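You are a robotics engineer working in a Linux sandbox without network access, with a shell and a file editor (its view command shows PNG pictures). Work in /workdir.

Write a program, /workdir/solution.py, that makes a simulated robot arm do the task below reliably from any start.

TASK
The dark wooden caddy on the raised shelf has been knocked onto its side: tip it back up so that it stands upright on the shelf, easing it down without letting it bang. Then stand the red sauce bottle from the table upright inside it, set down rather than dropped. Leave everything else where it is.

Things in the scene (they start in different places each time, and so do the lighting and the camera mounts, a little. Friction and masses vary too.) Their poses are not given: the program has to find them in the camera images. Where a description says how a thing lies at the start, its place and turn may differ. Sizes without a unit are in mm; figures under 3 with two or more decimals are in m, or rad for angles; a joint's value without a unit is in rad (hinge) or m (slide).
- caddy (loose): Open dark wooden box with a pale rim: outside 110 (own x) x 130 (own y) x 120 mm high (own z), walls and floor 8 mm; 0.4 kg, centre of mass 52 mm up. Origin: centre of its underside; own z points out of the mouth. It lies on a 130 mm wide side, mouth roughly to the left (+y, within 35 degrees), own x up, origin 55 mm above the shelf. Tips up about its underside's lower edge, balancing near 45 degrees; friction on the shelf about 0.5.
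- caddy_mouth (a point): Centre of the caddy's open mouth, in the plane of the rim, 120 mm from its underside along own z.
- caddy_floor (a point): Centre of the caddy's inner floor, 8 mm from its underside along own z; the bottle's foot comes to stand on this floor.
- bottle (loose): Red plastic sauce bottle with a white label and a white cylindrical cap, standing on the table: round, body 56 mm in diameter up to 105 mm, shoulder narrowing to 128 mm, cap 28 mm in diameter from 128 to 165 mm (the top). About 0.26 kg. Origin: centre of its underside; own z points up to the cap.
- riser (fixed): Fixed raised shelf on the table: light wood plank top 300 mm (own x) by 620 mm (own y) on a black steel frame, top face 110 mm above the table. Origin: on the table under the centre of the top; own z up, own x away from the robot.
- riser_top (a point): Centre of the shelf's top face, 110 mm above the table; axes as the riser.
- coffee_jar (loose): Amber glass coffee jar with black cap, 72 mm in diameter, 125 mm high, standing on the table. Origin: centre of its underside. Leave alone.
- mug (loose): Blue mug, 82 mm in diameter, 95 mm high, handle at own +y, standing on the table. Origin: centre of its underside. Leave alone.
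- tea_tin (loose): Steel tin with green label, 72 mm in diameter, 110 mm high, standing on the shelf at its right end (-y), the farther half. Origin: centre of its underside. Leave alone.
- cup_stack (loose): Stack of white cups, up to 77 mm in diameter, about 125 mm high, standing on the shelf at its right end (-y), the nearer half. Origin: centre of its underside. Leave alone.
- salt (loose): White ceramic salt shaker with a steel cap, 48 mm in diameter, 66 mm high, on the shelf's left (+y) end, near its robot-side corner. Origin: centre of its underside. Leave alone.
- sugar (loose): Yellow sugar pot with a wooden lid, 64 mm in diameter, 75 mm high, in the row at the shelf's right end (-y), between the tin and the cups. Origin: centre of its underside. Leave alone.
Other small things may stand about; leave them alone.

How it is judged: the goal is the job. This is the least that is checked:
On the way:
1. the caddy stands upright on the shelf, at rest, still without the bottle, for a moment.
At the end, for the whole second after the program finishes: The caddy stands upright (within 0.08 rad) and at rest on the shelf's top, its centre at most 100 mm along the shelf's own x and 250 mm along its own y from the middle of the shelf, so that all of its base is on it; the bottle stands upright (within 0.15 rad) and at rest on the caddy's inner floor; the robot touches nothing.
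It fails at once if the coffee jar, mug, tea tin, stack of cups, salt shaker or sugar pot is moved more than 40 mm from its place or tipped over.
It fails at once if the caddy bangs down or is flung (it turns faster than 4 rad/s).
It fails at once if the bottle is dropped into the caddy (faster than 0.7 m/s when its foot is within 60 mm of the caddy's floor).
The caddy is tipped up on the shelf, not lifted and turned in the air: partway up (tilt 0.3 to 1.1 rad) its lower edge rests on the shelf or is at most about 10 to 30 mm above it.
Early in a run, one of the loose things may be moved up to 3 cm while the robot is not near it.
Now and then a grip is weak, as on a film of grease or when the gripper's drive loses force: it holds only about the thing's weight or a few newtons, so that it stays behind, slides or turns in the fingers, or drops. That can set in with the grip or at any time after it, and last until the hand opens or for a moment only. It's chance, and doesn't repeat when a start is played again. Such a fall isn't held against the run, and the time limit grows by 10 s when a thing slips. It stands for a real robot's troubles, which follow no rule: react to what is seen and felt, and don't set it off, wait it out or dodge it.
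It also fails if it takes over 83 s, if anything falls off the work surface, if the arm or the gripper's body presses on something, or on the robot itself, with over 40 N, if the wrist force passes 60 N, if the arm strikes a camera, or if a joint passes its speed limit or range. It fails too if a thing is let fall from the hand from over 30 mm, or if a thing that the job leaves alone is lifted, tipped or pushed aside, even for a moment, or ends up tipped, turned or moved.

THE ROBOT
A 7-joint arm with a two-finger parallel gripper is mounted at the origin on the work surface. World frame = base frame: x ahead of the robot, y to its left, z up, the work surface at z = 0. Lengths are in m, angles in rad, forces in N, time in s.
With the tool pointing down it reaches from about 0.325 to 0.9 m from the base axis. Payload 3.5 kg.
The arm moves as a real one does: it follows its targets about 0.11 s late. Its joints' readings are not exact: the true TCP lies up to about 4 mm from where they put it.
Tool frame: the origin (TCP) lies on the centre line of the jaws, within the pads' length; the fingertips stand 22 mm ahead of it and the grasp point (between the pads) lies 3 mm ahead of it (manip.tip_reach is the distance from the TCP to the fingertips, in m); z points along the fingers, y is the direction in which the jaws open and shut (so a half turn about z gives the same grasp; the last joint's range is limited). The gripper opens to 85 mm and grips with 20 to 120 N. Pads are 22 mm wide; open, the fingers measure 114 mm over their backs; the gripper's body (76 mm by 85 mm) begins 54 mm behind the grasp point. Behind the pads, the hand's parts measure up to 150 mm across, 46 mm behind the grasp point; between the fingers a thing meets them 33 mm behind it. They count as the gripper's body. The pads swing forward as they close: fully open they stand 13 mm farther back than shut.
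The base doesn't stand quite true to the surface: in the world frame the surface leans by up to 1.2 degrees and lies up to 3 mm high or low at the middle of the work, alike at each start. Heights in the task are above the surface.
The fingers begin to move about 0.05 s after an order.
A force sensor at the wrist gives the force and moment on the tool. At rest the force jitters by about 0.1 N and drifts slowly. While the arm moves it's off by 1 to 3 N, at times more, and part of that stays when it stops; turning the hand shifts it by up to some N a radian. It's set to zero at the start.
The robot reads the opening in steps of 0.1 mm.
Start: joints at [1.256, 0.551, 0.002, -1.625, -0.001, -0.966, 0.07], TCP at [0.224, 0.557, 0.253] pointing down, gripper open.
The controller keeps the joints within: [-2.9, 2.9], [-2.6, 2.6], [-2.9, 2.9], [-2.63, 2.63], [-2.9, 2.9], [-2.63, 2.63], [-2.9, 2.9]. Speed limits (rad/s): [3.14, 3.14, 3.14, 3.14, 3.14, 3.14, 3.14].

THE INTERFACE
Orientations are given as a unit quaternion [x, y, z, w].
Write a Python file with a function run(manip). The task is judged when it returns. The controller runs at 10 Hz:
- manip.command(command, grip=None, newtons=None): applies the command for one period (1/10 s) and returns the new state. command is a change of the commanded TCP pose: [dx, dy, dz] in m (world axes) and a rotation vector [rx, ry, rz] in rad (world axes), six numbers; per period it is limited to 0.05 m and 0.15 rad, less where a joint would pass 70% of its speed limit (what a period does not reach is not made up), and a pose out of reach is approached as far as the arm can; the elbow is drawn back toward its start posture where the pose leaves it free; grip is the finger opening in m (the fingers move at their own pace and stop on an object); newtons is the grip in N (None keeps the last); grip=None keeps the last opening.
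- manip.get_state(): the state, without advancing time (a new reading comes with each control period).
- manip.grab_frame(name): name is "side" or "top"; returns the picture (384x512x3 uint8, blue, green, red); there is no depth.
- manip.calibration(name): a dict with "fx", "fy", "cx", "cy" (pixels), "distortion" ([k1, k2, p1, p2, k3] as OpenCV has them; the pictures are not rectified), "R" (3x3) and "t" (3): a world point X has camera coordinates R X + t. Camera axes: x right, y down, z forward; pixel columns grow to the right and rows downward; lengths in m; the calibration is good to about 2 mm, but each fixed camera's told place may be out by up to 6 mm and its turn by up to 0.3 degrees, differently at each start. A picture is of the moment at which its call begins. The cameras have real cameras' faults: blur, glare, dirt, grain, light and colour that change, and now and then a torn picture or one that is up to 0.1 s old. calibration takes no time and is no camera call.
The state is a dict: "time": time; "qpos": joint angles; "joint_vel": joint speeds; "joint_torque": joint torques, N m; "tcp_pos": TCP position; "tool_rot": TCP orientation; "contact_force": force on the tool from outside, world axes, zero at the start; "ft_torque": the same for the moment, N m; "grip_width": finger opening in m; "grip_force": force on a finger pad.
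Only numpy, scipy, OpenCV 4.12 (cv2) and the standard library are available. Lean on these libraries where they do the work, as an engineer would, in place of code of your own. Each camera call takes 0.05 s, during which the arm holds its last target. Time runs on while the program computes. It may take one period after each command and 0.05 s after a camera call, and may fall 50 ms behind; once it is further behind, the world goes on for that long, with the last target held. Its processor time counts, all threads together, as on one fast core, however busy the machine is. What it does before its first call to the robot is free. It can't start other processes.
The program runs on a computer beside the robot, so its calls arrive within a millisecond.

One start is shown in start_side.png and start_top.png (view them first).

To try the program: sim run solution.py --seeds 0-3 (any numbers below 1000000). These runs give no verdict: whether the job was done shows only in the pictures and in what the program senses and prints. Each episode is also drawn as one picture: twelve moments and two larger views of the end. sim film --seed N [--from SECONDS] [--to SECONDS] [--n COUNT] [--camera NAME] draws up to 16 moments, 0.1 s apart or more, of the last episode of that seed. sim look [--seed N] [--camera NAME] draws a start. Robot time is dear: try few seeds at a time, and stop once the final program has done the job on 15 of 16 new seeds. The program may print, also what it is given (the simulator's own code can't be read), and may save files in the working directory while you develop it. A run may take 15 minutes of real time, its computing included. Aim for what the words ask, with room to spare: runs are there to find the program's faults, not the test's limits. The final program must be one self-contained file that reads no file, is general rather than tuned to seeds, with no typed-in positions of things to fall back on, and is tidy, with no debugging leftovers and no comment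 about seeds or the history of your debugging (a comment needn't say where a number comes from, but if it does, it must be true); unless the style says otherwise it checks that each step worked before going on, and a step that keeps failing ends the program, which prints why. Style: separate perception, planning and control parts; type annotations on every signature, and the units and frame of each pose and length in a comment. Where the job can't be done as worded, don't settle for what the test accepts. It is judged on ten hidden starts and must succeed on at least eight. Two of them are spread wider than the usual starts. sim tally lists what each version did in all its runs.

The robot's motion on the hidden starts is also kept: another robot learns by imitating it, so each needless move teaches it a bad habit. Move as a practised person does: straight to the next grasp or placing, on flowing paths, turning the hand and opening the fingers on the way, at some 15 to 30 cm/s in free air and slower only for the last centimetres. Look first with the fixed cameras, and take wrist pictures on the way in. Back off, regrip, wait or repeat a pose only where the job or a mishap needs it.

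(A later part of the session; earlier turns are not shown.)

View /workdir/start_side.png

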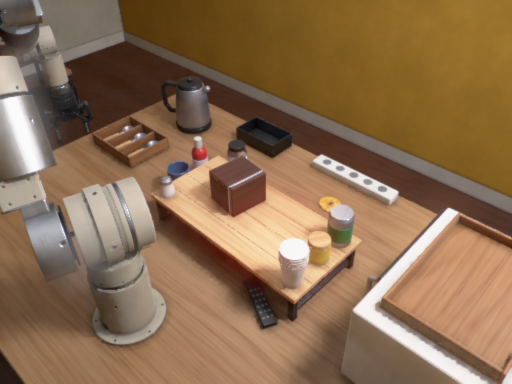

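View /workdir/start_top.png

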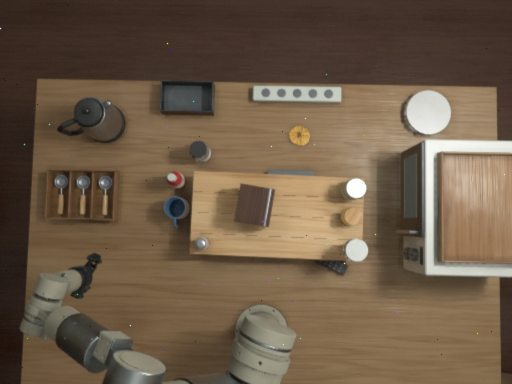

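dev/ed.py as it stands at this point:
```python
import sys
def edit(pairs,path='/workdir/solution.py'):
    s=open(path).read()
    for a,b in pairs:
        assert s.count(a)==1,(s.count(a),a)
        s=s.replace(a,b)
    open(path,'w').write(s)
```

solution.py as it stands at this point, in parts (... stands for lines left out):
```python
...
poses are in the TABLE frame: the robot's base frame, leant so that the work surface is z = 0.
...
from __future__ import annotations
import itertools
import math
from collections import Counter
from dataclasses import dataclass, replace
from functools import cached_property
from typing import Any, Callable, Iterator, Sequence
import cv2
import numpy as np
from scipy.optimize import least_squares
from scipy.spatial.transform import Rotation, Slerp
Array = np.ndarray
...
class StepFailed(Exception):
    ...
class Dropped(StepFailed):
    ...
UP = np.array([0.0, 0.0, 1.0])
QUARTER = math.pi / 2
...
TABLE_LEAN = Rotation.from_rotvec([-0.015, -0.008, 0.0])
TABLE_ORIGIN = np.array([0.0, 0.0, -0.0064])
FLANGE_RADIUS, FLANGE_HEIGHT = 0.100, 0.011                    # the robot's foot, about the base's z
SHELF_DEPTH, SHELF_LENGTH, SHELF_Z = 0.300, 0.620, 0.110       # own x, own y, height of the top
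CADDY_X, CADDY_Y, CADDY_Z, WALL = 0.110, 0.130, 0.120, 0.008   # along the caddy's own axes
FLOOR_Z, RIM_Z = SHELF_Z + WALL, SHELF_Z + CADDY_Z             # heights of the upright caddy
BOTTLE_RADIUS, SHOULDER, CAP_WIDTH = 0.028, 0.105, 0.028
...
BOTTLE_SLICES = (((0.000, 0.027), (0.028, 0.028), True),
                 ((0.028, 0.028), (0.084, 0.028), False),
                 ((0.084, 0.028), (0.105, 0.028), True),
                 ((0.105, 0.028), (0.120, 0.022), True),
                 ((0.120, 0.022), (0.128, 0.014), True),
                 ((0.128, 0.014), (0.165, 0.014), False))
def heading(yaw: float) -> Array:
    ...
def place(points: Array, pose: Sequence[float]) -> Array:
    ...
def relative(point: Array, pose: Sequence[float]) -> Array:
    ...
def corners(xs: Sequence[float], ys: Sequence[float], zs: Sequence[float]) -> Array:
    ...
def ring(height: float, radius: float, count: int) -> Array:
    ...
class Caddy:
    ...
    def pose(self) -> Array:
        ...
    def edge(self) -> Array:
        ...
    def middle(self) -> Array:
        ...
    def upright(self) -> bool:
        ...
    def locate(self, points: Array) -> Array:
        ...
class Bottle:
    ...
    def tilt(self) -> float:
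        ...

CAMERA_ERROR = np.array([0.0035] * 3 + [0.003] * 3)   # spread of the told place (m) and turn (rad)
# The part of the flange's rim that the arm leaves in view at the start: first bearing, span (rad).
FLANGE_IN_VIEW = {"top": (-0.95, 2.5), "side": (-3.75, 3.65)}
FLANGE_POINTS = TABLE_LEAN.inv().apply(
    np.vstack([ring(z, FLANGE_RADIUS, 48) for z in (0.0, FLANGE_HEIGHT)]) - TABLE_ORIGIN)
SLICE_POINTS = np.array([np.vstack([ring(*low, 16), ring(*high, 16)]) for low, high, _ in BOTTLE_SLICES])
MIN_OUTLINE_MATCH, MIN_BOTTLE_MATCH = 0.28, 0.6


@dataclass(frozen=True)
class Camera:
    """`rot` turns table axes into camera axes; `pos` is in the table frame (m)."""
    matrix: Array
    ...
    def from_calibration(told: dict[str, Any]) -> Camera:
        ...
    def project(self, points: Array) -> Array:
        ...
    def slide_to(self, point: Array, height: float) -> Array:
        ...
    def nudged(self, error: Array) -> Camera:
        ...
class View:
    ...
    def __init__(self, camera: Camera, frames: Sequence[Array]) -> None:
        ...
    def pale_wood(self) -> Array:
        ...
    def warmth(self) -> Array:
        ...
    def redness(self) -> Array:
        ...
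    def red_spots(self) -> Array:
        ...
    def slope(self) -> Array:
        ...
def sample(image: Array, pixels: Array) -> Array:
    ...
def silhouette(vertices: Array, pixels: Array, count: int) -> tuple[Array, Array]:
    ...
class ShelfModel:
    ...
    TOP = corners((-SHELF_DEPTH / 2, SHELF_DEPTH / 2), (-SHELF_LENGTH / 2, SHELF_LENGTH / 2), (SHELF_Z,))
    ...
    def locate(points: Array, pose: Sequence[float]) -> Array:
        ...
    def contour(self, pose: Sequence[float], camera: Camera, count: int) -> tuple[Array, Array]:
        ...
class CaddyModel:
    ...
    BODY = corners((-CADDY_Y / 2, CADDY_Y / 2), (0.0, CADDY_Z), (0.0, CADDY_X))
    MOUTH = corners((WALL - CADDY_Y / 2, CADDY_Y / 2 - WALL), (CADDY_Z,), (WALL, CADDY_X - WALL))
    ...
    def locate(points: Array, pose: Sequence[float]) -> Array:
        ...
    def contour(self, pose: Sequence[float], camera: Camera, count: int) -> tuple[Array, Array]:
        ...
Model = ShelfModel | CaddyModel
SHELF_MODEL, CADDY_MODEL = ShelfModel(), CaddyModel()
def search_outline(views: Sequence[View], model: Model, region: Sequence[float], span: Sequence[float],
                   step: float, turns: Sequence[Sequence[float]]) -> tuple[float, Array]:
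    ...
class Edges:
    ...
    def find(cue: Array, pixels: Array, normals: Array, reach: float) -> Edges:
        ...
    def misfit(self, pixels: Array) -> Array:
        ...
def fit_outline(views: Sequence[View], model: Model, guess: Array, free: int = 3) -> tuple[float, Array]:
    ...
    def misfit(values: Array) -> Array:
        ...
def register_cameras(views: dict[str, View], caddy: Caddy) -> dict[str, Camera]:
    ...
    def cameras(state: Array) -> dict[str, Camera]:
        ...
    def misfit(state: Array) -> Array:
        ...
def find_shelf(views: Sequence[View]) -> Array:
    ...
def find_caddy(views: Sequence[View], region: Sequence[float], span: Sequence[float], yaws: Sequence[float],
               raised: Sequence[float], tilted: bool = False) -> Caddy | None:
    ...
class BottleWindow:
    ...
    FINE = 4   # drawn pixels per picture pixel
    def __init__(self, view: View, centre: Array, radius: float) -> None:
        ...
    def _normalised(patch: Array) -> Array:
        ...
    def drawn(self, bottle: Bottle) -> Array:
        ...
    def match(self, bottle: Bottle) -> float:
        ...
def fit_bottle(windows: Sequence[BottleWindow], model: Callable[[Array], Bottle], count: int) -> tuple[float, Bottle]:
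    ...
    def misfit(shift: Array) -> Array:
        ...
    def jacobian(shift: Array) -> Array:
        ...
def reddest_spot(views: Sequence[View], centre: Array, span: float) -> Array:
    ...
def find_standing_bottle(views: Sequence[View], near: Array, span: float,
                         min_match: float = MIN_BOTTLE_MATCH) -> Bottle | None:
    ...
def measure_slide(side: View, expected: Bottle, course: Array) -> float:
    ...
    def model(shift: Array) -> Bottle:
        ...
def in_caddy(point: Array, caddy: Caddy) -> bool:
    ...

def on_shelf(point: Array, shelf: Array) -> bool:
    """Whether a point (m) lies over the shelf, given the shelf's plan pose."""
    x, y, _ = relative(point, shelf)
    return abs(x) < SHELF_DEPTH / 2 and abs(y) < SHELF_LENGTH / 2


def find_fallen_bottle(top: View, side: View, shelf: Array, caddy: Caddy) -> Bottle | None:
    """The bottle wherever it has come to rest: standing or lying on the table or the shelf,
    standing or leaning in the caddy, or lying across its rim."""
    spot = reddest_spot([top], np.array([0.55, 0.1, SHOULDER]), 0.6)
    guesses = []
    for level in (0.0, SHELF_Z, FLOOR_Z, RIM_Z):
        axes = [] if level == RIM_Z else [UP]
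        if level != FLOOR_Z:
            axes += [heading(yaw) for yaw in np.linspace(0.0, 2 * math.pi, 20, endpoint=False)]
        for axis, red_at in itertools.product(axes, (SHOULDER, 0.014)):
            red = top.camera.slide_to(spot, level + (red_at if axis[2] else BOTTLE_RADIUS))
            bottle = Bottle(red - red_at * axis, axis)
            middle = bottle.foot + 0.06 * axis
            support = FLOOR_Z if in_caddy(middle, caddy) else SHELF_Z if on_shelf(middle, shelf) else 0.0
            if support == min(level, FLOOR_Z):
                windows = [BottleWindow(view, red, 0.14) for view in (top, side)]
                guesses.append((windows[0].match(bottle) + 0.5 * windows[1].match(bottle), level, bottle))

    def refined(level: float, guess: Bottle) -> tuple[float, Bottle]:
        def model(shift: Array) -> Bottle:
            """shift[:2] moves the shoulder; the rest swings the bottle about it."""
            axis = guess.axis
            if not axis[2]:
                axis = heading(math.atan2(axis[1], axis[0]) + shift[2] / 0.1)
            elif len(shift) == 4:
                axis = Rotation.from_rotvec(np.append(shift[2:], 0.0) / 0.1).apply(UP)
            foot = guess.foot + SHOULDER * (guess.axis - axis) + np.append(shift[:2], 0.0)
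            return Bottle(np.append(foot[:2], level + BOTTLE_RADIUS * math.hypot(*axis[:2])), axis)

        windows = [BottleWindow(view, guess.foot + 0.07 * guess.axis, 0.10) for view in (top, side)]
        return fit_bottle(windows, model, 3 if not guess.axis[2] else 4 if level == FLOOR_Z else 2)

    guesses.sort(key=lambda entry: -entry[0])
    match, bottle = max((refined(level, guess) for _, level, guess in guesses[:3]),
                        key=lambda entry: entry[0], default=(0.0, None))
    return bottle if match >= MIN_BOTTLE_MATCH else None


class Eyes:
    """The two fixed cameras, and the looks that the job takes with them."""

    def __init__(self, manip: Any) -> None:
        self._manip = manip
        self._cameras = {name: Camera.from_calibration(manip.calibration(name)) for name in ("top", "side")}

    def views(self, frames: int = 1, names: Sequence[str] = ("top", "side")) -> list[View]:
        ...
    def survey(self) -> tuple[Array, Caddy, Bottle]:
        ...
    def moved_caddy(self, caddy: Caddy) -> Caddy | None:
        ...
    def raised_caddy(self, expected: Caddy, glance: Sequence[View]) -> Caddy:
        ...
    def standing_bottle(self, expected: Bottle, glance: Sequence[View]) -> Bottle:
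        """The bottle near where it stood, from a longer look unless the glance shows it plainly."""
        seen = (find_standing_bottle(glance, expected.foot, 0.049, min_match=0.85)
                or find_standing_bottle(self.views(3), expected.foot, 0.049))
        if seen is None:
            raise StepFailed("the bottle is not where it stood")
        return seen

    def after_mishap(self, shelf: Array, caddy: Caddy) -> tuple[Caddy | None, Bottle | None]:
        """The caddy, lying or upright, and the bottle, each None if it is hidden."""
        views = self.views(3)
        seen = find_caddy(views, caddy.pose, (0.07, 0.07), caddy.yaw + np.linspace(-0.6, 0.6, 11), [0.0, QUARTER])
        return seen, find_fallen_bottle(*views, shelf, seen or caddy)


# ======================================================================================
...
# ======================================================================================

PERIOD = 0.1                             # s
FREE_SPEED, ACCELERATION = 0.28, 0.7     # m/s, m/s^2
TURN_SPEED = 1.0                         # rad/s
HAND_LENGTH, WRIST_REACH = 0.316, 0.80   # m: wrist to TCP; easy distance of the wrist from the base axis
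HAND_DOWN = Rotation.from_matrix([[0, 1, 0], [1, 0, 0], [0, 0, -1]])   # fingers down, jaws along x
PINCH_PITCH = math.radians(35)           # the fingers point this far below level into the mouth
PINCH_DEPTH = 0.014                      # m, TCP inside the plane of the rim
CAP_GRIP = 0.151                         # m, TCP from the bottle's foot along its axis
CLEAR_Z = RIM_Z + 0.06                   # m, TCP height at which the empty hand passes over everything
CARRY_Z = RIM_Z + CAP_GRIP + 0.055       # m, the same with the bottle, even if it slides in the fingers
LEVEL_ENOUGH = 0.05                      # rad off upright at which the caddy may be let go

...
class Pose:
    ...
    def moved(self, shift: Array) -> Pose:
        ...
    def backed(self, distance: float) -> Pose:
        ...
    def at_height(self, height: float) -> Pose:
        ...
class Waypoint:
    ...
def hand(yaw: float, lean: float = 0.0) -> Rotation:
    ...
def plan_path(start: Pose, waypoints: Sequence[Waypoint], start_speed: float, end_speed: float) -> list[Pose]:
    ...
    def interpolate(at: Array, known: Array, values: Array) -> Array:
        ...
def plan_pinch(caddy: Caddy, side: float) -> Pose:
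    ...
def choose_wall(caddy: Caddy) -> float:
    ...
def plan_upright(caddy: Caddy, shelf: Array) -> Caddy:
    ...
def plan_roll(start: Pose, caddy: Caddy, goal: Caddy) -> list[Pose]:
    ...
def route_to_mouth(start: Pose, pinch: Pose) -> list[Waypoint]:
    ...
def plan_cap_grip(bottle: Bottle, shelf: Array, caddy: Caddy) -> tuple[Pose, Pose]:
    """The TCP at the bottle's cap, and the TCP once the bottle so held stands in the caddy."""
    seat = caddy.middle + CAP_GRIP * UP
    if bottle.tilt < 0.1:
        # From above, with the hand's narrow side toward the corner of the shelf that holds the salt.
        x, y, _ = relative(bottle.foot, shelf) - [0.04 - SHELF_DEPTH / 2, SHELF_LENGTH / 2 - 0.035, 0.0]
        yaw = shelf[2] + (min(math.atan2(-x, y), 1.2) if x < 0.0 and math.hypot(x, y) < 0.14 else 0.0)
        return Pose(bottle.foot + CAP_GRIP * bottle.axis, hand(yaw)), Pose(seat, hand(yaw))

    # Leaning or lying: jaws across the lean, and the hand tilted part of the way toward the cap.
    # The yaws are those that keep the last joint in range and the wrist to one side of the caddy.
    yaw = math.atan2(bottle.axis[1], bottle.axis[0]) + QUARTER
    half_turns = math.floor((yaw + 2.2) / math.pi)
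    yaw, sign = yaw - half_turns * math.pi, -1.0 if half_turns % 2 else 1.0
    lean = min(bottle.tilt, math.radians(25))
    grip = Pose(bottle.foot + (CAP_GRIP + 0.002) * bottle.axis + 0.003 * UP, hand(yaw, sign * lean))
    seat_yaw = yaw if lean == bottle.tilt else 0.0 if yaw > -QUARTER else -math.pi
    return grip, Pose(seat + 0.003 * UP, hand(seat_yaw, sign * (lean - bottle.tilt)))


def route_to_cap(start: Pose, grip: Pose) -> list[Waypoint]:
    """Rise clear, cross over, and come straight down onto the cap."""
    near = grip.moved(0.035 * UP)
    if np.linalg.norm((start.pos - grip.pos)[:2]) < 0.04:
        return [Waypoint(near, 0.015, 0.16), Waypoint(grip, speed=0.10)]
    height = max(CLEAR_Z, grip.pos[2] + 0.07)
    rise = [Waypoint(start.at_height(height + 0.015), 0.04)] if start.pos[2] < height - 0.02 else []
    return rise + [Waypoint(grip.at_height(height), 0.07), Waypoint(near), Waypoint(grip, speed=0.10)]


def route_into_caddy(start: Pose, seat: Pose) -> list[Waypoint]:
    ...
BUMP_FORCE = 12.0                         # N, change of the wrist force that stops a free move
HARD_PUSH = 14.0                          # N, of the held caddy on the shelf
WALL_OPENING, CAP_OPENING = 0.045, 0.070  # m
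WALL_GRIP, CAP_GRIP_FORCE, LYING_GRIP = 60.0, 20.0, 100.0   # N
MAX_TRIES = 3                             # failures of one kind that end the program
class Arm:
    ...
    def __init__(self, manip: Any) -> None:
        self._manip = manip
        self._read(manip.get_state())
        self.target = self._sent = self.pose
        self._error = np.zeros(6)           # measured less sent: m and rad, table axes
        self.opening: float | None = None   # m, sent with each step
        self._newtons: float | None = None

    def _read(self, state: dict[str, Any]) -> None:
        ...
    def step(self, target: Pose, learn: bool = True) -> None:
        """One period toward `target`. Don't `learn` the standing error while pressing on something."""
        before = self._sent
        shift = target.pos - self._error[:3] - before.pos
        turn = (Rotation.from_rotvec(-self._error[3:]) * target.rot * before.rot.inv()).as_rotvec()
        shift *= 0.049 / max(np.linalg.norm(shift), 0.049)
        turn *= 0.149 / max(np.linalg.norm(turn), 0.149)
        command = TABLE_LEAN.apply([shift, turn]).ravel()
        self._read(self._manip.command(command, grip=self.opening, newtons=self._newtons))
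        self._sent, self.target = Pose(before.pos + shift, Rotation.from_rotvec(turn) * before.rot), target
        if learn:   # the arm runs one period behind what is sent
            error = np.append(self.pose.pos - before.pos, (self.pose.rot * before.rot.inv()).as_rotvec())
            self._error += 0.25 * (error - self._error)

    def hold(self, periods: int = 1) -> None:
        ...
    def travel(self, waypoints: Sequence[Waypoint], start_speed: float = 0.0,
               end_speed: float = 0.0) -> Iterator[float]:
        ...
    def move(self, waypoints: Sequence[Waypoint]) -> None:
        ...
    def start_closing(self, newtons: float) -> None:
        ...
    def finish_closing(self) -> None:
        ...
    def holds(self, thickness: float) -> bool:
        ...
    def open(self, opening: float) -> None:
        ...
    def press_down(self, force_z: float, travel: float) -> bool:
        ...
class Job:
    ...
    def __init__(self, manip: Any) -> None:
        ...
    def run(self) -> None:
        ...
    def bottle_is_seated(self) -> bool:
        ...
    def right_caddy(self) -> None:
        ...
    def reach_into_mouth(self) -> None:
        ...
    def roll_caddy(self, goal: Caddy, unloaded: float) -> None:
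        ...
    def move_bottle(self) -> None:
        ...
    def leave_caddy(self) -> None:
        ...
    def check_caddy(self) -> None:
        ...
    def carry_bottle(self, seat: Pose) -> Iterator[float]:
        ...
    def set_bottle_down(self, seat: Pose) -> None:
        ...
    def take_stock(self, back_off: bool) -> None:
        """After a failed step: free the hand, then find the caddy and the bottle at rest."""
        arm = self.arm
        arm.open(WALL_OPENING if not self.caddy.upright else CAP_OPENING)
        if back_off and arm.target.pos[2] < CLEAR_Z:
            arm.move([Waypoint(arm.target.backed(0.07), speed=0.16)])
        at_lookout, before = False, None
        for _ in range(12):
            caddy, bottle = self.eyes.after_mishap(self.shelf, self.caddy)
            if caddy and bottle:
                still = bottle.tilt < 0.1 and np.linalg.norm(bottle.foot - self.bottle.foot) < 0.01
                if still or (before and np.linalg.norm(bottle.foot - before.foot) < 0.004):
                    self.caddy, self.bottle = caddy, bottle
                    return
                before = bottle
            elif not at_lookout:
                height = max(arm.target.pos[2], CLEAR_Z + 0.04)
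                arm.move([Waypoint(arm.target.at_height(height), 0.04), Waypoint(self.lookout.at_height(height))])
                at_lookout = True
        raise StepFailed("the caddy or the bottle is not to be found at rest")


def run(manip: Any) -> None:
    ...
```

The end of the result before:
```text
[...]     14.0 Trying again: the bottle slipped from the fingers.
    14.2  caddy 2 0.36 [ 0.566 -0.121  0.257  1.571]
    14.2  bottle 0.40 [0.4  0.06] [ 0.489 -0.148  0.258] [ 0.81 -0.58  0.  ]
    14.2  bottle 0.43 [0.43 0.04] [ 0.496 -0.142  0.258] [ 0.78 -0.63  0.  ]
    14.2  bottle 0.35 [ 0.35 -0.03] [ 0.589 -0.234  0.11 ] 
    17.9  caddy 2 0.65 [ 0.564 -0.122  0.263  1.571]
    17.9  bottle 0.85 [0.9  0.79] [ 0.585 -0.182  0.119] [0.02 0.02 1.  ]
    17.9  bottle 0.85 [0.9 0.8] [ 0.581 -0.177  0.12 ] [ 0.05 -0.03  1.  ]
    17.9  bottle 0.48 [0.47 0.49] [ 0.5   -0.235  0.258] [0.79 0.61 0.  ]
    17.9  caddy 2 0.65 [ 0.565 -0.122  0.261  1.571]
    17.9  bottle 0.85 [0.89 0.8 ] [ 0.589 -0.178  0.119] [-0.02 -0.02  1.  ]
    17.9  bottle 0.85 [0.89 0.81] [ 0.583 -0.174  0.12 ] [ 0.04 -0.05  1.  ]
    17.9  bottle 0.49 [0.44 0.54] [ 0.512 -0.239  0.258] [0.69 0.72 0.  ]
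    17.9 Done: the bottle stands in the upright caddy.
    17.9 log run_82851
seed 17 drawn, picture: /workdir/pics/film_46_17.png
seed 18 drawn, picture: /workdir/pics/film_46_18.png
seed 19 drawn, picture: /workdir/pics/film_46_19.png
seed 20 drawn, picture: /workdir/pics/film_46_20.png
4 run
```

```bash
cd /workdir; sim film --seed 18 --from 12.2 --to 15.5 --n 12 --camera top; ls -t data | head -5
```

View /workdir/pics/film_46_18.png

View /workdir/pics/film_46_19.png

```text
picture: /workdir/pics/part_3_18.png
run_22030.pkl
run_48362.pkl
run_82851.pkl
run_13358.pkl
run_97571.pkl
```

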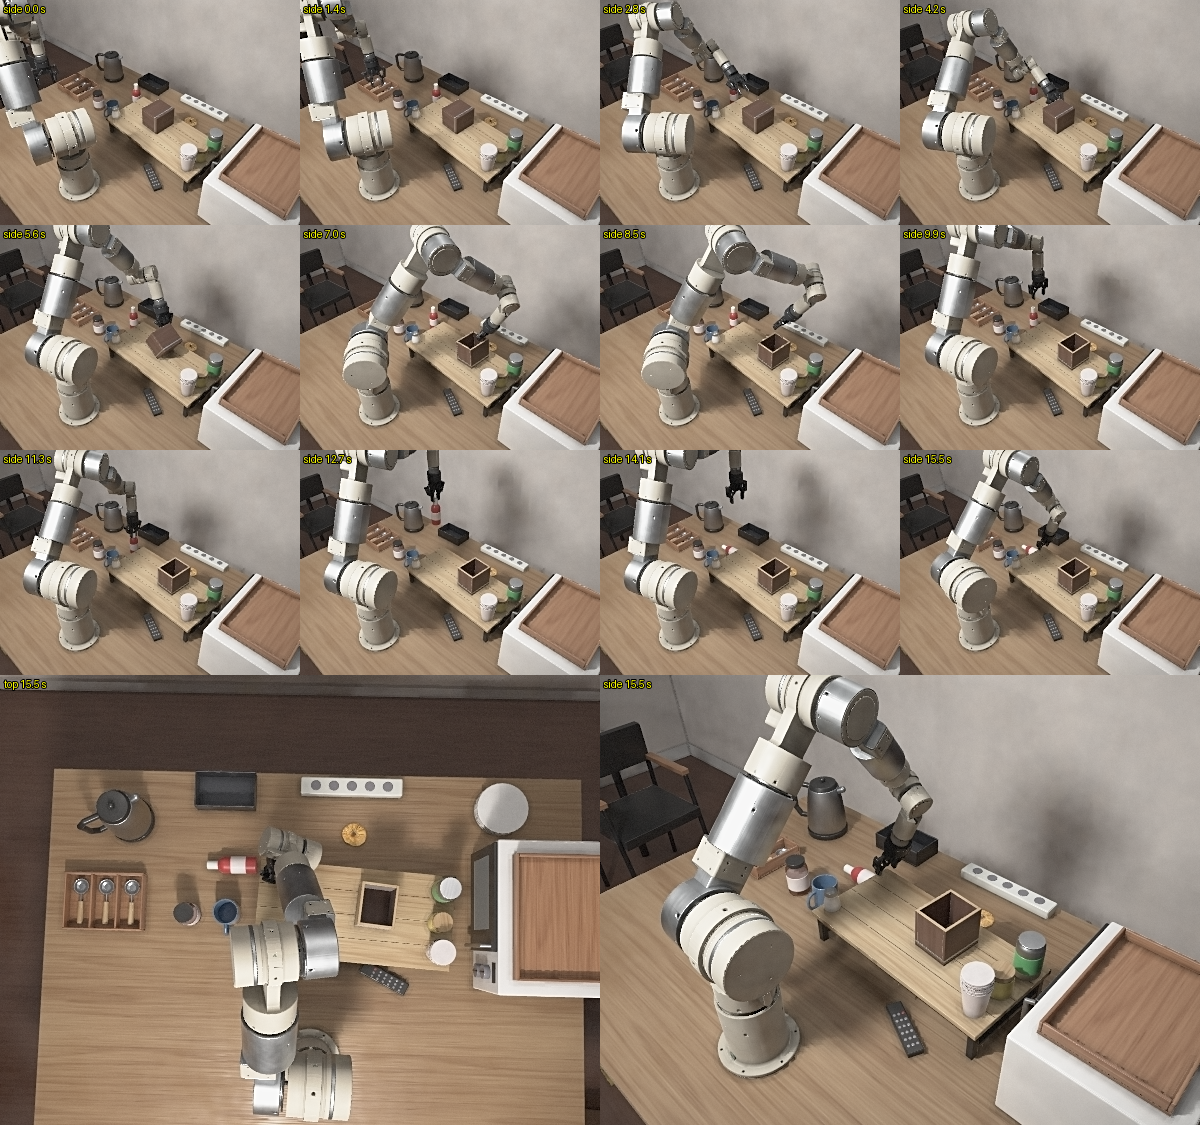

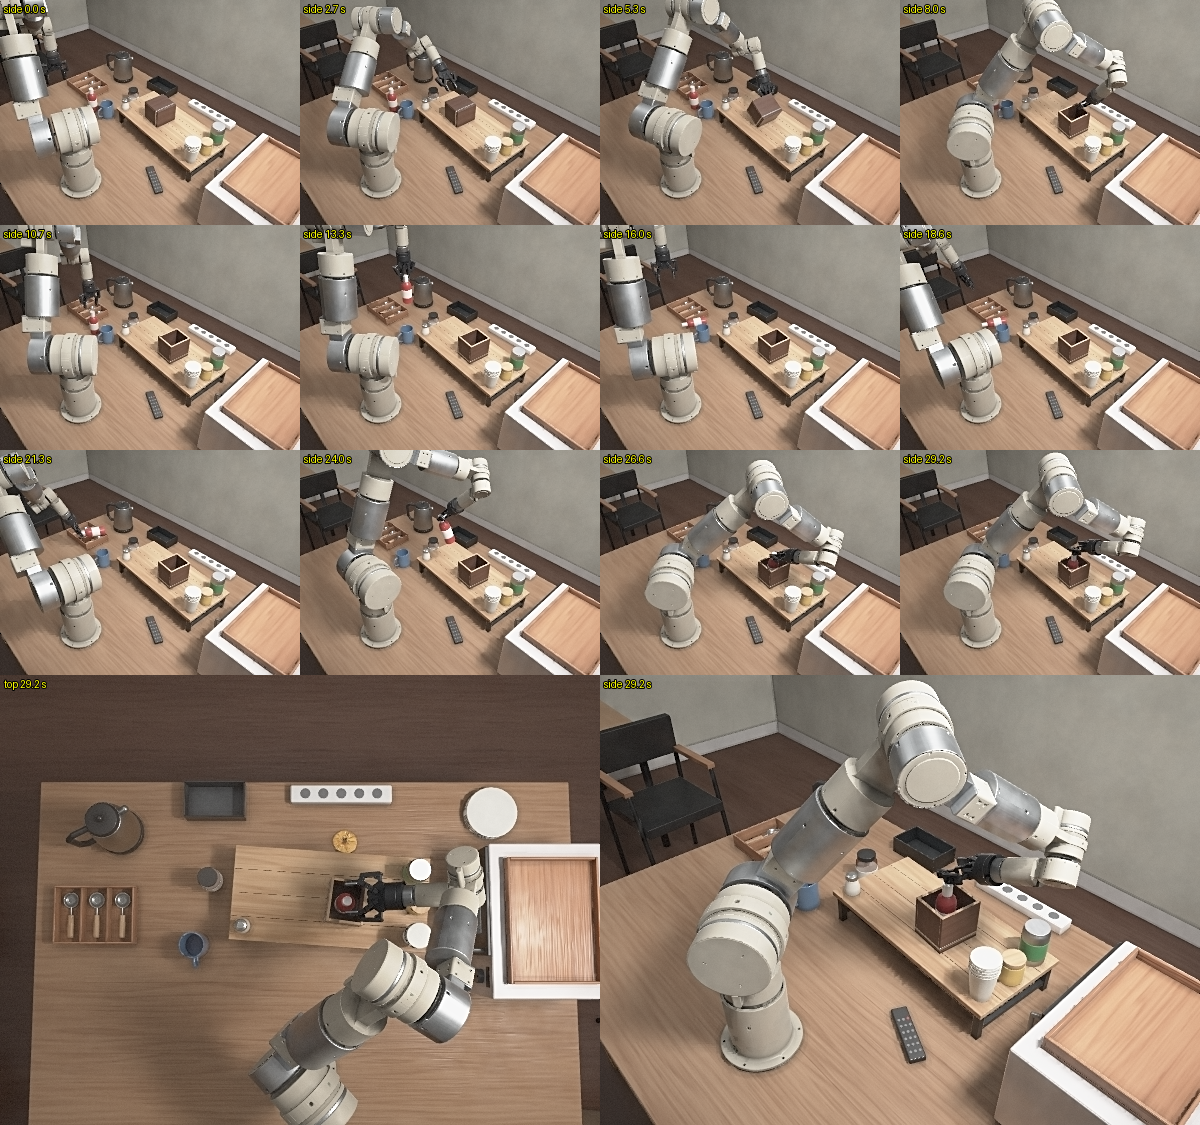

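```bash
cd /workdir/dev; cat > e4.py <<'E'
from ed import edit
s=open('/workdir/solution.py').read()
a=s.index('    # Leaning or lying: jaws');b=s.index('def route_to_cap')
a2=s.index('    guesses.sort(');b2=s.index('class Eyes')
edit([(s[a:b],'''    # Jaws across the lean. Of the two such grips, `sign` takes one that the last joint can make.
    yaw = math.remainder(math.atan2(bottle.axis[1], bottle.axis[0]) + QUARTER - 0.1, 2 * math.pi) + 0.1
    leaning = bottle.tilt < 0.8
    sign = -1.0 if yaw > QUARTER or (leaning and yaw < -QUARTER) else 1.0
    yaw -= math.copysign(math.pi, yaw) if sign < 0 else 0.0
    if leaning:
        return Pose(bottle.foot + CAP_GRIP * bottle.axis, hand(yaw, sign * bottle.tilt)), Pose(seat, hand(yaw))

    # Lying: the hand leans toward the cap as far as the shelf lets it, and ends on the caddy's free left.
    for lean in np.radians([25.0, 12.0, 0.0]):
        grip = Pose(bottle.foot + (CAP_GRIP + 0.002) * bottle.axis + 0.003 * UP, hand(yaw, sign * lean))
        parts = grip.pos + grip.rot.apply(HAND_OUTLINE)
        if not any(part[2] < SHELF_Z and on_shelf(part, shelf) for part in parts):
            return grip, Pose(seat + 0.003 * UP, hand(0.0 if sign > 0 else -2.6, sign * (lean - QUARTER)))
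    raise StepFailed("the shelf is in the way of the fallen bottle's cap")


'''),
(s[a2:b2],'''    def merit(entry: tuple[float, Bottle]) -> float:
        """The red parts look much alike end for end; the cap, as white as the label, tells."""
        match, bottle = entry
        points = bottle.foot + np.array([[0.14, 0.155], [0.05, 0.065]])[:, :, None] * bottle.axis
        cap, label = sample(top.blue, top.camera.project(points)).mean(axis=1)
        return match + 0.2 * min(1.0, cap / (label + 1.0))

    guesses.sort(key=lambda entry: -entry[0])
    match, bottle = max((refined(level, guess) for _, level, guess in guesses[:4]), key=merit, default=(0.0, None))
    return bottle if match >= min_match else None


'''),
('shelf: Array, caddy: Caddy) -> Bottle | None:','shelf: Array, caddy: Caddy, min_match: float) -> Bottle | None:'),
('''    def after_mishap(self, shelf: Array, caddy: Caddy) -> tuple[Caddy | None, Bottle | None]:
        """The caddy, lying or upright, and the bottle, each None if it is hidden."""
''','''    def after_mishap(self, shelf: Array, caddy: Caddy, arm_aside: bool) -> tuple[Caddy | None, Bottle | None]:
        """The caddy, lying or upright, and the bottle, each None if it is hidden. Unless the arm is
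        aside, only a plain sight of the bottle counts: part of it can pass for another pose."""
'''),
('''find_fallen_bottle(*views, shelf, seen or caddy)''','''find_fallen_bottle(*views, shelf, seen or caddy, 0.7 if arm_aside else PLAIN_BOTTLE_MATCH)'''),
('''min_match=0.85)''','''PLAIN_BOTTLE_MATCH)'''),
('''MIN_OUTLINE_MATCH, MIN_BOTTLE_MATCH = 0.28, 0.6''','''MIN_OUTLINE_MATCH, MIN_BOTTLE_MATCH, PLAIN_BOTTLE_MATCH = 0.28, 0.6, 0.86'''),
('''self.eyes.after_mishap(self.shelf, self.caddy)''','''self.eyes.after_mishap(self.shelf, self.caddy, at_lookout)'''),
('''PINCH_PITCH = ''','''HAND_OUTLINE = np.vstack([corners((-0.016, 0.016), (-0.05, 0.05), (0.02,)),   # m, tool frame: fingers, body
                          corners((-0.044, 0.044), (-0.066, 0.066), (-0.045, -0.065, -0.085, -0.105))])
PINCH_PITCH = '''),
])
s=open('/workdir/solution.py').read()
for c in('blue','green','red'): s=s.replace('self._'+c,'self.'+c)
s=s.replace('self.redad(','self._read(').replace('self.read(','self._read(')
open('/workdir/solution.py','w').write(s)
E
python3 e4.py; grep -n '_read\|self.red' ../solution.py; sed -i 's/^STARTS=.*/STARTS=[12,14,16,18,20,22,24,26,28]/' faultB.py
cd ..; cat solution.py dev/wrap.py dev/faultB.py > dev/try.py; sim run dev/try.py --seeds 21-26 > dev/out.txt; grep -v -e printed -e '0.0  ' -e 'caddy [12] ' dev/out.txt | awk '!/bottle 0/ || $3>0.8'
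```

```text
187:        self.blue, self.green, self.red = cv2.split(image.astype(np.float32))
197:        return np.log((self.red + 8) / (self.blue + 8))
202:        return (self.red - 2 * self.green + self.blue) / (self.red + self.green + self.blue + 40)
207:        return cv2.blur(self.redness, (11, 11)) - cv2.blur(self.redness, (35, 35))
810:        self._read(manip.get_state())
816:    def _read(self, state: dict[str, Any]) -> None:
832:        self._read(self._manip.command(command, grip=self.opening, newtons=self._newtons))
seed 21: ran (29.95 s, 0.4 s of it while the program computed)
  peaks (forces smoothed over 0.04 s; joint_speed as a share of its limit): {'wrist_N': 12.78, 'joint_speed': 0.7}
    0.0 drop at 24
    7.3  bottle 0.94 [0.94 0.93] [0.547 0.368 0.   ] 
    12.6 Trying again: the bottle slipped from the fingers.
    15.6  bottle 0.96 [0.96 0.77] [0.483 0.062 0.138] [-0.93 -0.36  0.  ]
    15.6  bottle 0.90 [0.9  0.71] [0.375 0.02  0.138] [0.93 0.36 0.  ]
    15.6  bottle 0.96 [0.96 0.78] [0.483 0.062 0.138] [-0.93 -0.37  0.  ]
    15.6  bottle 0.96 [0.96 0.74] [0.483 0.062 0.138] [-0.93 -0.37  0.  ]
    15.6  bottle 0.96 [0.96 0.79] [0.483 0.062 0.138] [-0.93 -0.36  0.  ]
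    15.6  bottle 0.90 [0.9  0.74] [0.375 0.02  0.138] [0.93 0.36 0.  ]
    15.6  bottle 0.96 [0.96 0.79] [0.483 0.062 0.138] [-0.93 -0.36  0.  ]
    15.6  bottle 0.96 [0.96 0.77] [0.483 0.062 0.138] [-0.93 -0.36  0.  ]
    20.2 Trying again: the fingers missed the bottle's cap.
    21.1  bottle 0.96 [0.96 0.51] [0.483 0.082 0.138] [-0.87 -0.5   0.  ]
    21.1  bottle 0.96 [0.96 0.48] [0.482 0.082 0.138] [-0.87 -0.5   0.  ]
    21.1  bottle 0.90 [0.9  0.52] [0.382 0.024 0.138] [0.87 0.5  0.  ]
    21.1  bottle 0.90 [0.9  0.47] [0.382 0.024 0.138] [0.87 0.5  0.  ]
    21.1  bottle 0.96 [0.96 0.54] [0.484 0.08  0.138] [-0.87 -0.5   0.  ]
    21.1  bottle 0.90 [0.9  0.54] [0.384 0.022 0.138] [0.87 0.5  0.  ]
    21.1  bottle 0.96 [0.96 0.54] [0.484 0.08  0.138] [-0.87 -0.5   0.  ]
    21.1  bottle 0.90 [0.9  0.51] [0.384 0.022 0.138] [0.86 0.5  0.  ]
    24.9  slide 0.0
    28.6 Done: the bottle stands in the upright caddy.
    28.6 log run_16705
seed 22: stopped at 20.62 s: the force at the wrist passed 60 N (20.62 s, 0.22 s of it while the program computed)
  peaks (forces smoothed over 0.04 s; joint_speed as a share of its limit): {'wrist_N': 66.85, 'joint_speed': 0.77}
    0.0 drop at 24
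    7.7  bottle 0.96 [0.95 0.97] [0.582 0.324 0.   ] 
    13.2 Trying again: the bottle slipped from the fingers.
    16.4  bottle 0.85 [0.81 0.88] [0.361 0.078 0.028] [0.97 0.25 0.  ]
    16.4  bottle 0.94 [0.78 0.94] [0.471 0.109 0.028] [-0.97 -0.26  0.  ]
    16.4  bottle 0.85 [0.81 0.88] [0.361 0.079 0.028] [0.97 0.24 0.  ]
    16.4  bottle 0.94 [0.78 0.94] [0.471 0.109 0.028] [-0.97 -0.26  0.  ]
    16.4  bottle 0.84 [0.81 0.88] [0.361 0.078 0.028] [0.97 0.24 0.  ]
    16.4  bottle 0.84 [0.81 0.88] [0.361 0.078 0.028] [0.97 0.23 0.  ]
    16.4  bottle 0.94 [0.75 0.94] [0.471 0.11  0.028] [-0.97 -0.26  0.  ]
    16.4  bottle 0.94 [0.75 0.94] [0.471 0.11  0.028] [-0.97 -0.26  0.  ]
seed 23: ran (28.41 s, 0.66 s of it while the program computed)
  peaks (forces smoothed over 0.04 s; joint_speed as a share of its limit): {'wrist_N': 12.81, 'joint_speed': 0.7}
    0.0 drop at 16
    7.5  bottle 0.94 [0.92 0.96] [0.371 0.259 0.   ] 
    11.9 Trying again: the bottle slipped from the fingers.
    14.3  bottle 0.94 [0.97 0.9 ] [0.35  0.188 0.028] [-0.98 -0.22  0.  ]
    14.3  bottle 0.91 [0.93 0.88] [0.237 0.162 0.028] [0.97 0.23 0.  ]
    14.3  bottle 0.94 [0.97 0.9 ] [0.35  0.188 0.028] [-0.98 -0.21  0.  ]
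    14.3  bottle 0.91 [0.93 0.88] [0.237 0.162 0.028] [0.97 0.22 0.  ]
    14.3  bottle 0.94 [0.97 0.9 ] [0.349 0.188 0.028] [-0.98 -0.22  0.  ]
    14.3  bottle 0.94 [0.97 0.9 ] [0.35  0.188 0.028] [-0.98 -0.21  0.  ]
    14.3  bottle 0.91 [0.93 0.89] [0.237 0.162 0.028] [0.97 0.23 0.  ]
    14.3  bottle 0.91 [0.93 0.89] [0.237 0.162 0.028] [0.97 0.22 0.  ]
    18.7 Trying again: the fingers missed the bottle's cap.
    19.6  bottle 0.98 [0.98 0.79] [0.351 0.189 0.028] [-0.98 -0.21  0.  ]
    19.6  bottle 0.97 [0.97 0.79] [0.351 0.188 0.028] [-0.98 -0.2   0.  ]
    19.6  bottle 0.86 [0.92 0.8 ] [0.237 0.16  0.028] [0.97 0.25 0.  ]
    19.6  bottle 0.86 [0.92 0.8 ] [0.237 0.16  0.028] [0.97 0.24 0.  ]
    19.6  bottle 0.98 [0.98 0.79] [0.351 0.188 0.028] [-0.98 -0.2   0.  ]
    19.6  bottle 0.98 [0.98 0.79] [0.351 0.189 0.028] [-0.98 -0.2   0.  ]
    19.6  bottle 0.87 [0.92 0.81] [0.237 0.16  0.028] [0.97 0.25 0.  ]
    19.6  bottle 0.86 [0.92 0.81] [0.237 0.16  0.028] [0.97 0.25 0.  ]
    21.7 Trying again: the fingers missed the bottle's cap.
    22.6  bottle 0.95 [0.95 0.95] [0.358 0.199 0.028] [-0.84 -0.54  0.  ]
    22.6  bottle 0.95 [0.95 0.95] [0.358 0.199 0.028] [-0.84 -0.54  0.  ]
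    22.6  bottle 0.89 [0.89 0.89] [0.263 0.136 0.028] [0.83 0.55 0.  ]
    22.6  bottle 0.89 [0.89 0.89] [0.263 0.136 0.028] [0.83 0.55 0.  ]
    22.6  bottle 0.97 [0.97 0.96] [0.364 0.19  0.028] [-0.84 -0.54  0.  ]
    22.6  bottle 0.91 [0.92 0.9 ] [0.267 0.128 0.028] [0.85 0.53 0.  ]
    22.6  bottle 0.97 [0.97 0.96] [0.364 0.189 0.028] [-0.84 -0.54  0.  ]
    22.6  bottle 0.91 [0.92 0.9 ] [0.267 0.128 0.028] [0.85 0.53 0.  ]
    22.6  bottle 0.95 [0.96 0.95] [0.362 0.193 0.028] [-0.84 -0.54  0.  ]
    22.6  bottle 0.89 [0.89 0.89] [0.266 0.13  0.028] [0.84 0.55 0.  ]
    22.6  bottle 0.95 [0.95 0.95] [0.362 0.193 0.028] [-0.84 -0.54  0.  ]
    22.6  bottle 0.89 [0.89 0.9 ] [0.266 0.13  0.028] [0.84 0.54 0.  ]
    27.1 Stopping: the fingers missed the bottle's cap.
    27.1 log run_13893
seed 24: ran (33.04 s, 0.89 s of it while the program computed)
  peaks (forces smoothed over 0.04 s; joint_speed as a share of its limit): {'wrist_N': 19.51, 'joint_speed': 0.46}
    0.0 drop at 28
    6.7 The caddy does not stand flat yet; rolling it on.
    9.1  bottle 0.95 [0.95 0.76] [0.447 0.326 0.   ] 
    15.2 Trying again: the bottle slipped from the fingers.
    18.7  bottle 0.98 [0.98 0.4 ] [0.172 0.208 0.028] [0.99 0.16 0.  ]
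    18.7  bottle 0.95 [0.95 0.31] [0.287 0.226 0.028] [-0.99 -0.16  0.  ]
    18.7  bottle 0.98 [0.98 0.39] [0.172 0.208 0.028] [0.99 0.16 0.  ]
    18.7  bottle 0.95 [0.95 0.3 ] [0.287 0.226 0.028] [-0.99 -0.15  0.  ]
    18.7  bottle 0.97 [0.97 0.4 ] [0.167 0.234 0.028] [0.99 0.17 0.  ]
    18.7  bottle 0.97 [0.97 0.39] [0.167 0.234 0.028] [0.99 0.17 0.  ]
    18.7  bottle 0.95 [0.95 0.37] [0.283 0.253 0.028] [-0.99 -0.16  0.  ]
    18.7  bottle 0.95 [0.95 0.35] [0.283 0.254 0.028] [-0.99 -0.16  0.  ]
    18.7  bottle 0.97 [ 0.97 -0.16] [0.162 0.263 0.028] [0.99 0.17 0.  ]
    18.7  bottle 0.94 [ 0.94 -0.1 ] [0.278 0.282 0.028] [-0.99 -0.17  0.  ]
    18.7  bottle 0.97 [ 0.97 -0.12] [0.162 0.263 0.028] [0.99 0.17 0.  ]
    18.7  bottle 0.94 [ 0.94 -0.06] [0.278 0.282 0.028] [-0.99 -0.16  0.  ]
    18.7  bottle 0.98 [ 0.98 -0.29] [0.158 0.287 0.028] [0.99 0.16 0.  ]
    18.7  bottle 0.98 [ 0.98 -0.26] [0.158 0.287 0.028] [0.99 0.16 0.  ]
    18.7  bottle 0.94 [ 0.94 -0.18] [0.274 0.306 0.028] [-0.99 -0.16  0.  ]
    18.7  bottle 0.94 [ 0.94 -0.22] [0.274 0.306 0.028] [-0.99 -0.16  0.  ]
    18.7  bottle 0.98 [ 0.98 -0.25] [0.154 0.307 0.028] [0.99 0.17 0.  ]
    18.7  bottle 0.98 [ 0.98 -0.27] [0.154 0.307 0.028] [0.99 0.17 0.  ]
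    18.7  bottle 0.94 [ 0.94 -0.19] [0.27  0.326 0.028] [-0.99 -0.16  0.  ]
    18.7  bottle 0.94 [ 0.94 -0.23] [0.27  0.326 0.028] [-0.99 -0.16  0.  ]
    18.7  bottle 0.98 [ 0.98 -0.22] [0.153 0.318 0.028] [0.99 0.17 0.  ]
    18.7  bottle 0.94 [ 0.94 -0.2 ] [0.268 0.337 0.028] [-0.99 -0.16  0.  ]
    18.7  bottle 0.98 [ 0.98 -0.21] [0.153 0.318 0.028] [0.99 0.17 0.  ]
    18.7  bottle 0.94 [ 0.94 -0.17] [0.268 0.337 0.028] [-0.99 -0.16  0.  ]
    18.7  bottle 0.98 [ 0.98 -0.24] [0.153 0.315 0.028] [0.99 0.16 0.  ]
    18.7  bottle 0.98 [ 0.98 -0.22] [0.153 0.315 0.028] [0.99 0.16 0.  ]
    18.7  bottle 0.94 [ 0.94 -0.2 ] [0.269 0.334 0.028] [-0.99 -0.16  0.  ]
    18.7  bottle 0.94 [ 0.94 -0.17] [0.269 0.334 0.028] [-0.99 -0.16  0.  ]
    28.2  bottle 0.94 [0.94] [ 0.519 -0.081  0.283] 
    28.2  slide 2.6
    31.7  bottle 0.92 [0.92] [ 0.6   -0.184  0.118] 
    31.7 Done: the bottle stands in the upright caddy.
    31.7 log run_45671
seed 25: ran (30.52 s, 0.47 s of it while the program computed)
  peaks (forces smoothed over 0.04 s; joint_speed as a share of its limit): {'wrist_N': 13.13, 'joint_speed': 0.7}
    0.0 drop at 20
    7.5  bottle 0.95 [0.93 0.97] [0.539 0.336 0.   ] 
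    12.7 Trying again: the bottle slipped from the fingers.
    15.6  bottle 0.96 [0.97 0.95] [0.443 0.113 0.138] [-0.93 -0.36  0.  ]
    15.6  bottle 0.90 [0.9 0.9] [0.336 0.072 0.138] [0.94 0.35 0.  ]
    15.6  bottle 0.96 [0.97 0.95] [0.443 0.113 0.138] [-0.93 -0.36  0.  ]
    15.6  bottle 0.89 [0.9  0.89] [0.336 0.072 0.138] [0.93 0.36 0.  ]
    15.6  bottle 0.96 [0.97 0.95] [0.443 0.112 0.138] [-0.93 -0.36  0.  ]
    15.6  bottle 0.90 [0.9  0.89] [0.336 0.071 0.138] [0.94 0.35 0.  ]
    15.6  bottle 0.96 [0.97 0.95] [0.443 0.113 0.138] [-0.93 -0.36  0.  ]
    15.6  bottle 0.89 [0.9  0.89] [0.336 0.071 0.138] [0.93 0.36 0.  ]
    19.8 Trying again: the fingers missed the bottle's cap.
    20.7  bottle 0.97 [0.97 0.81] [0.444 0.112 0.138] [-0.94 -0.35  0.  ]
    20.7  bottle 0.84 [0.9  0.79] [0.337 0.069 0.138] [0.93 0.37 0.  ]
    20.7  bottle 0.97 [0.97 0.81] [0.444 0.112 0.138] [-0.94 -0.35  0.  ]
    20.7  bottle 0.84 [0.9  0.78] [0.337 0.069 0.138] [0.93 0.37 0.  ]
    20.7  bottle 0.97 [0.97 0.81] [0.444 0.112 0.138] [-0.93 -0.36  0.  ]
    20.7  bottle 0.84 [0.9  0.78] [0.337 0.069 0.138] [0.93 0.38 0.  ]
    20.7  bottle 0.97 [0.97 0.81] [0.444 0.112 0.138] [-0.93 -0.36  0.  ]
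    20.7  bottle 0.90 [0.9  0.75] [0.335 0.071 0.138] [0.94 0.35 0.  ]
    25.0  bottle 0.81 [0.81] [ 0.482 -0.001  0.299] 
    25.0  slide 14.6
    29.2  bottle 0.89 [0.89] [ 0.479 -0.148  0.118] 
    29.2 Done: the bottle stands in the upright caddy.
    29.2 log run_3809
seed 26: ran (19.77 s, 0.52 s of it while the program computed)
  peaks (forces smoothed over 0.04 s; joint_speed as a share of its limit): {'wrist_N': 12.86, 'joint_speed': 0.36}
    0.0 drop at 22
    7.6  bottle 0.96 [ 0.96 -0.26] [0.447 0.509 0.   ] 
    13.7 Trying again: the bottle slipped from the fingers.
    16.0  bottle 0.87 [ 0.87 -0.12] [0.472 0.245 0.028] [-0.25  0.97  0.  ]
    16.0  bottle 0.93 [ 0.93 -0.09] [0.442 0.357 0.028] [ 0.26 -0.96  0.  ]
    16.0  bottle 0.87 [ 0.87 -0.12] [0.472 0.245 0.028] [-0.25  0.97  0.  ]
    16.0  bottle 0.93 [ 0.93 -0.09] [0.442 0.357 0.028] [ 0.26 -0.97  0.  ]
    16.0 Trying again: the shelf is in the way of the fallen bottle's cap.
    16.8  bottle 0.87 [ 0.87 -0.12] [0.472 0.245 0.028] [-0.25  0.97  0.  ]
    16.8  bottle 0.93 [ 0.93 -0.09] [0.443 0.357 0.028] [ 0.26 -0.97  0.  ]
    16.8  bottle 0.87 [ 0.87 -0.12] [0.472 0.245 0.028] [-0.25  0.97  0.  ]
    16.8  bottle 0.93 [ 0.93 -0.09] [0.443 0.357 0.028] [ 0.26 -0.97  0.  ]
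    16.8 Trying again: the shelf is in the way of the fallen bottle's cap.
    17.7  bottle 0.87 [ 0.87 -0.12] [0.472 0.245 0.028] [-0.25  0.97  0.  ]
    17.7  bottle 0.93 [ 0.93 -0.09] [0.443 0.357 0.028] [ 0.26 -0.97  0.  ]
    17.7  bottle 0.87 [ 0.87 -0.12] [0.472 0.245 0.028] [-0.25  0.97  0.  ]
    17.7  bottle 0.93 [ 0.93 -0.09] [0.443 0.357 0.028] [ 0.26 -0.97  0.  ]
    17.7 Stopping: the shelf is in the way of the fallen bottle's cap.
    17.7 log run_15299
seed 21 drawn, picture: /workdir/pics/film_52_21.png
seed 22 drawn, picture: /workdir/pics/film_52_22.png
seed 23 drawn, picture: /workdir/pics/film_52_23.png
seed 24 drawn, picture: /workdir/pics/film_52_24.png
seed 25 drawn, picture: /workdir/pics/film_52_25.png
seed 26 drawn, picture: /workdir/pics/film_52_26.png
6 run
```

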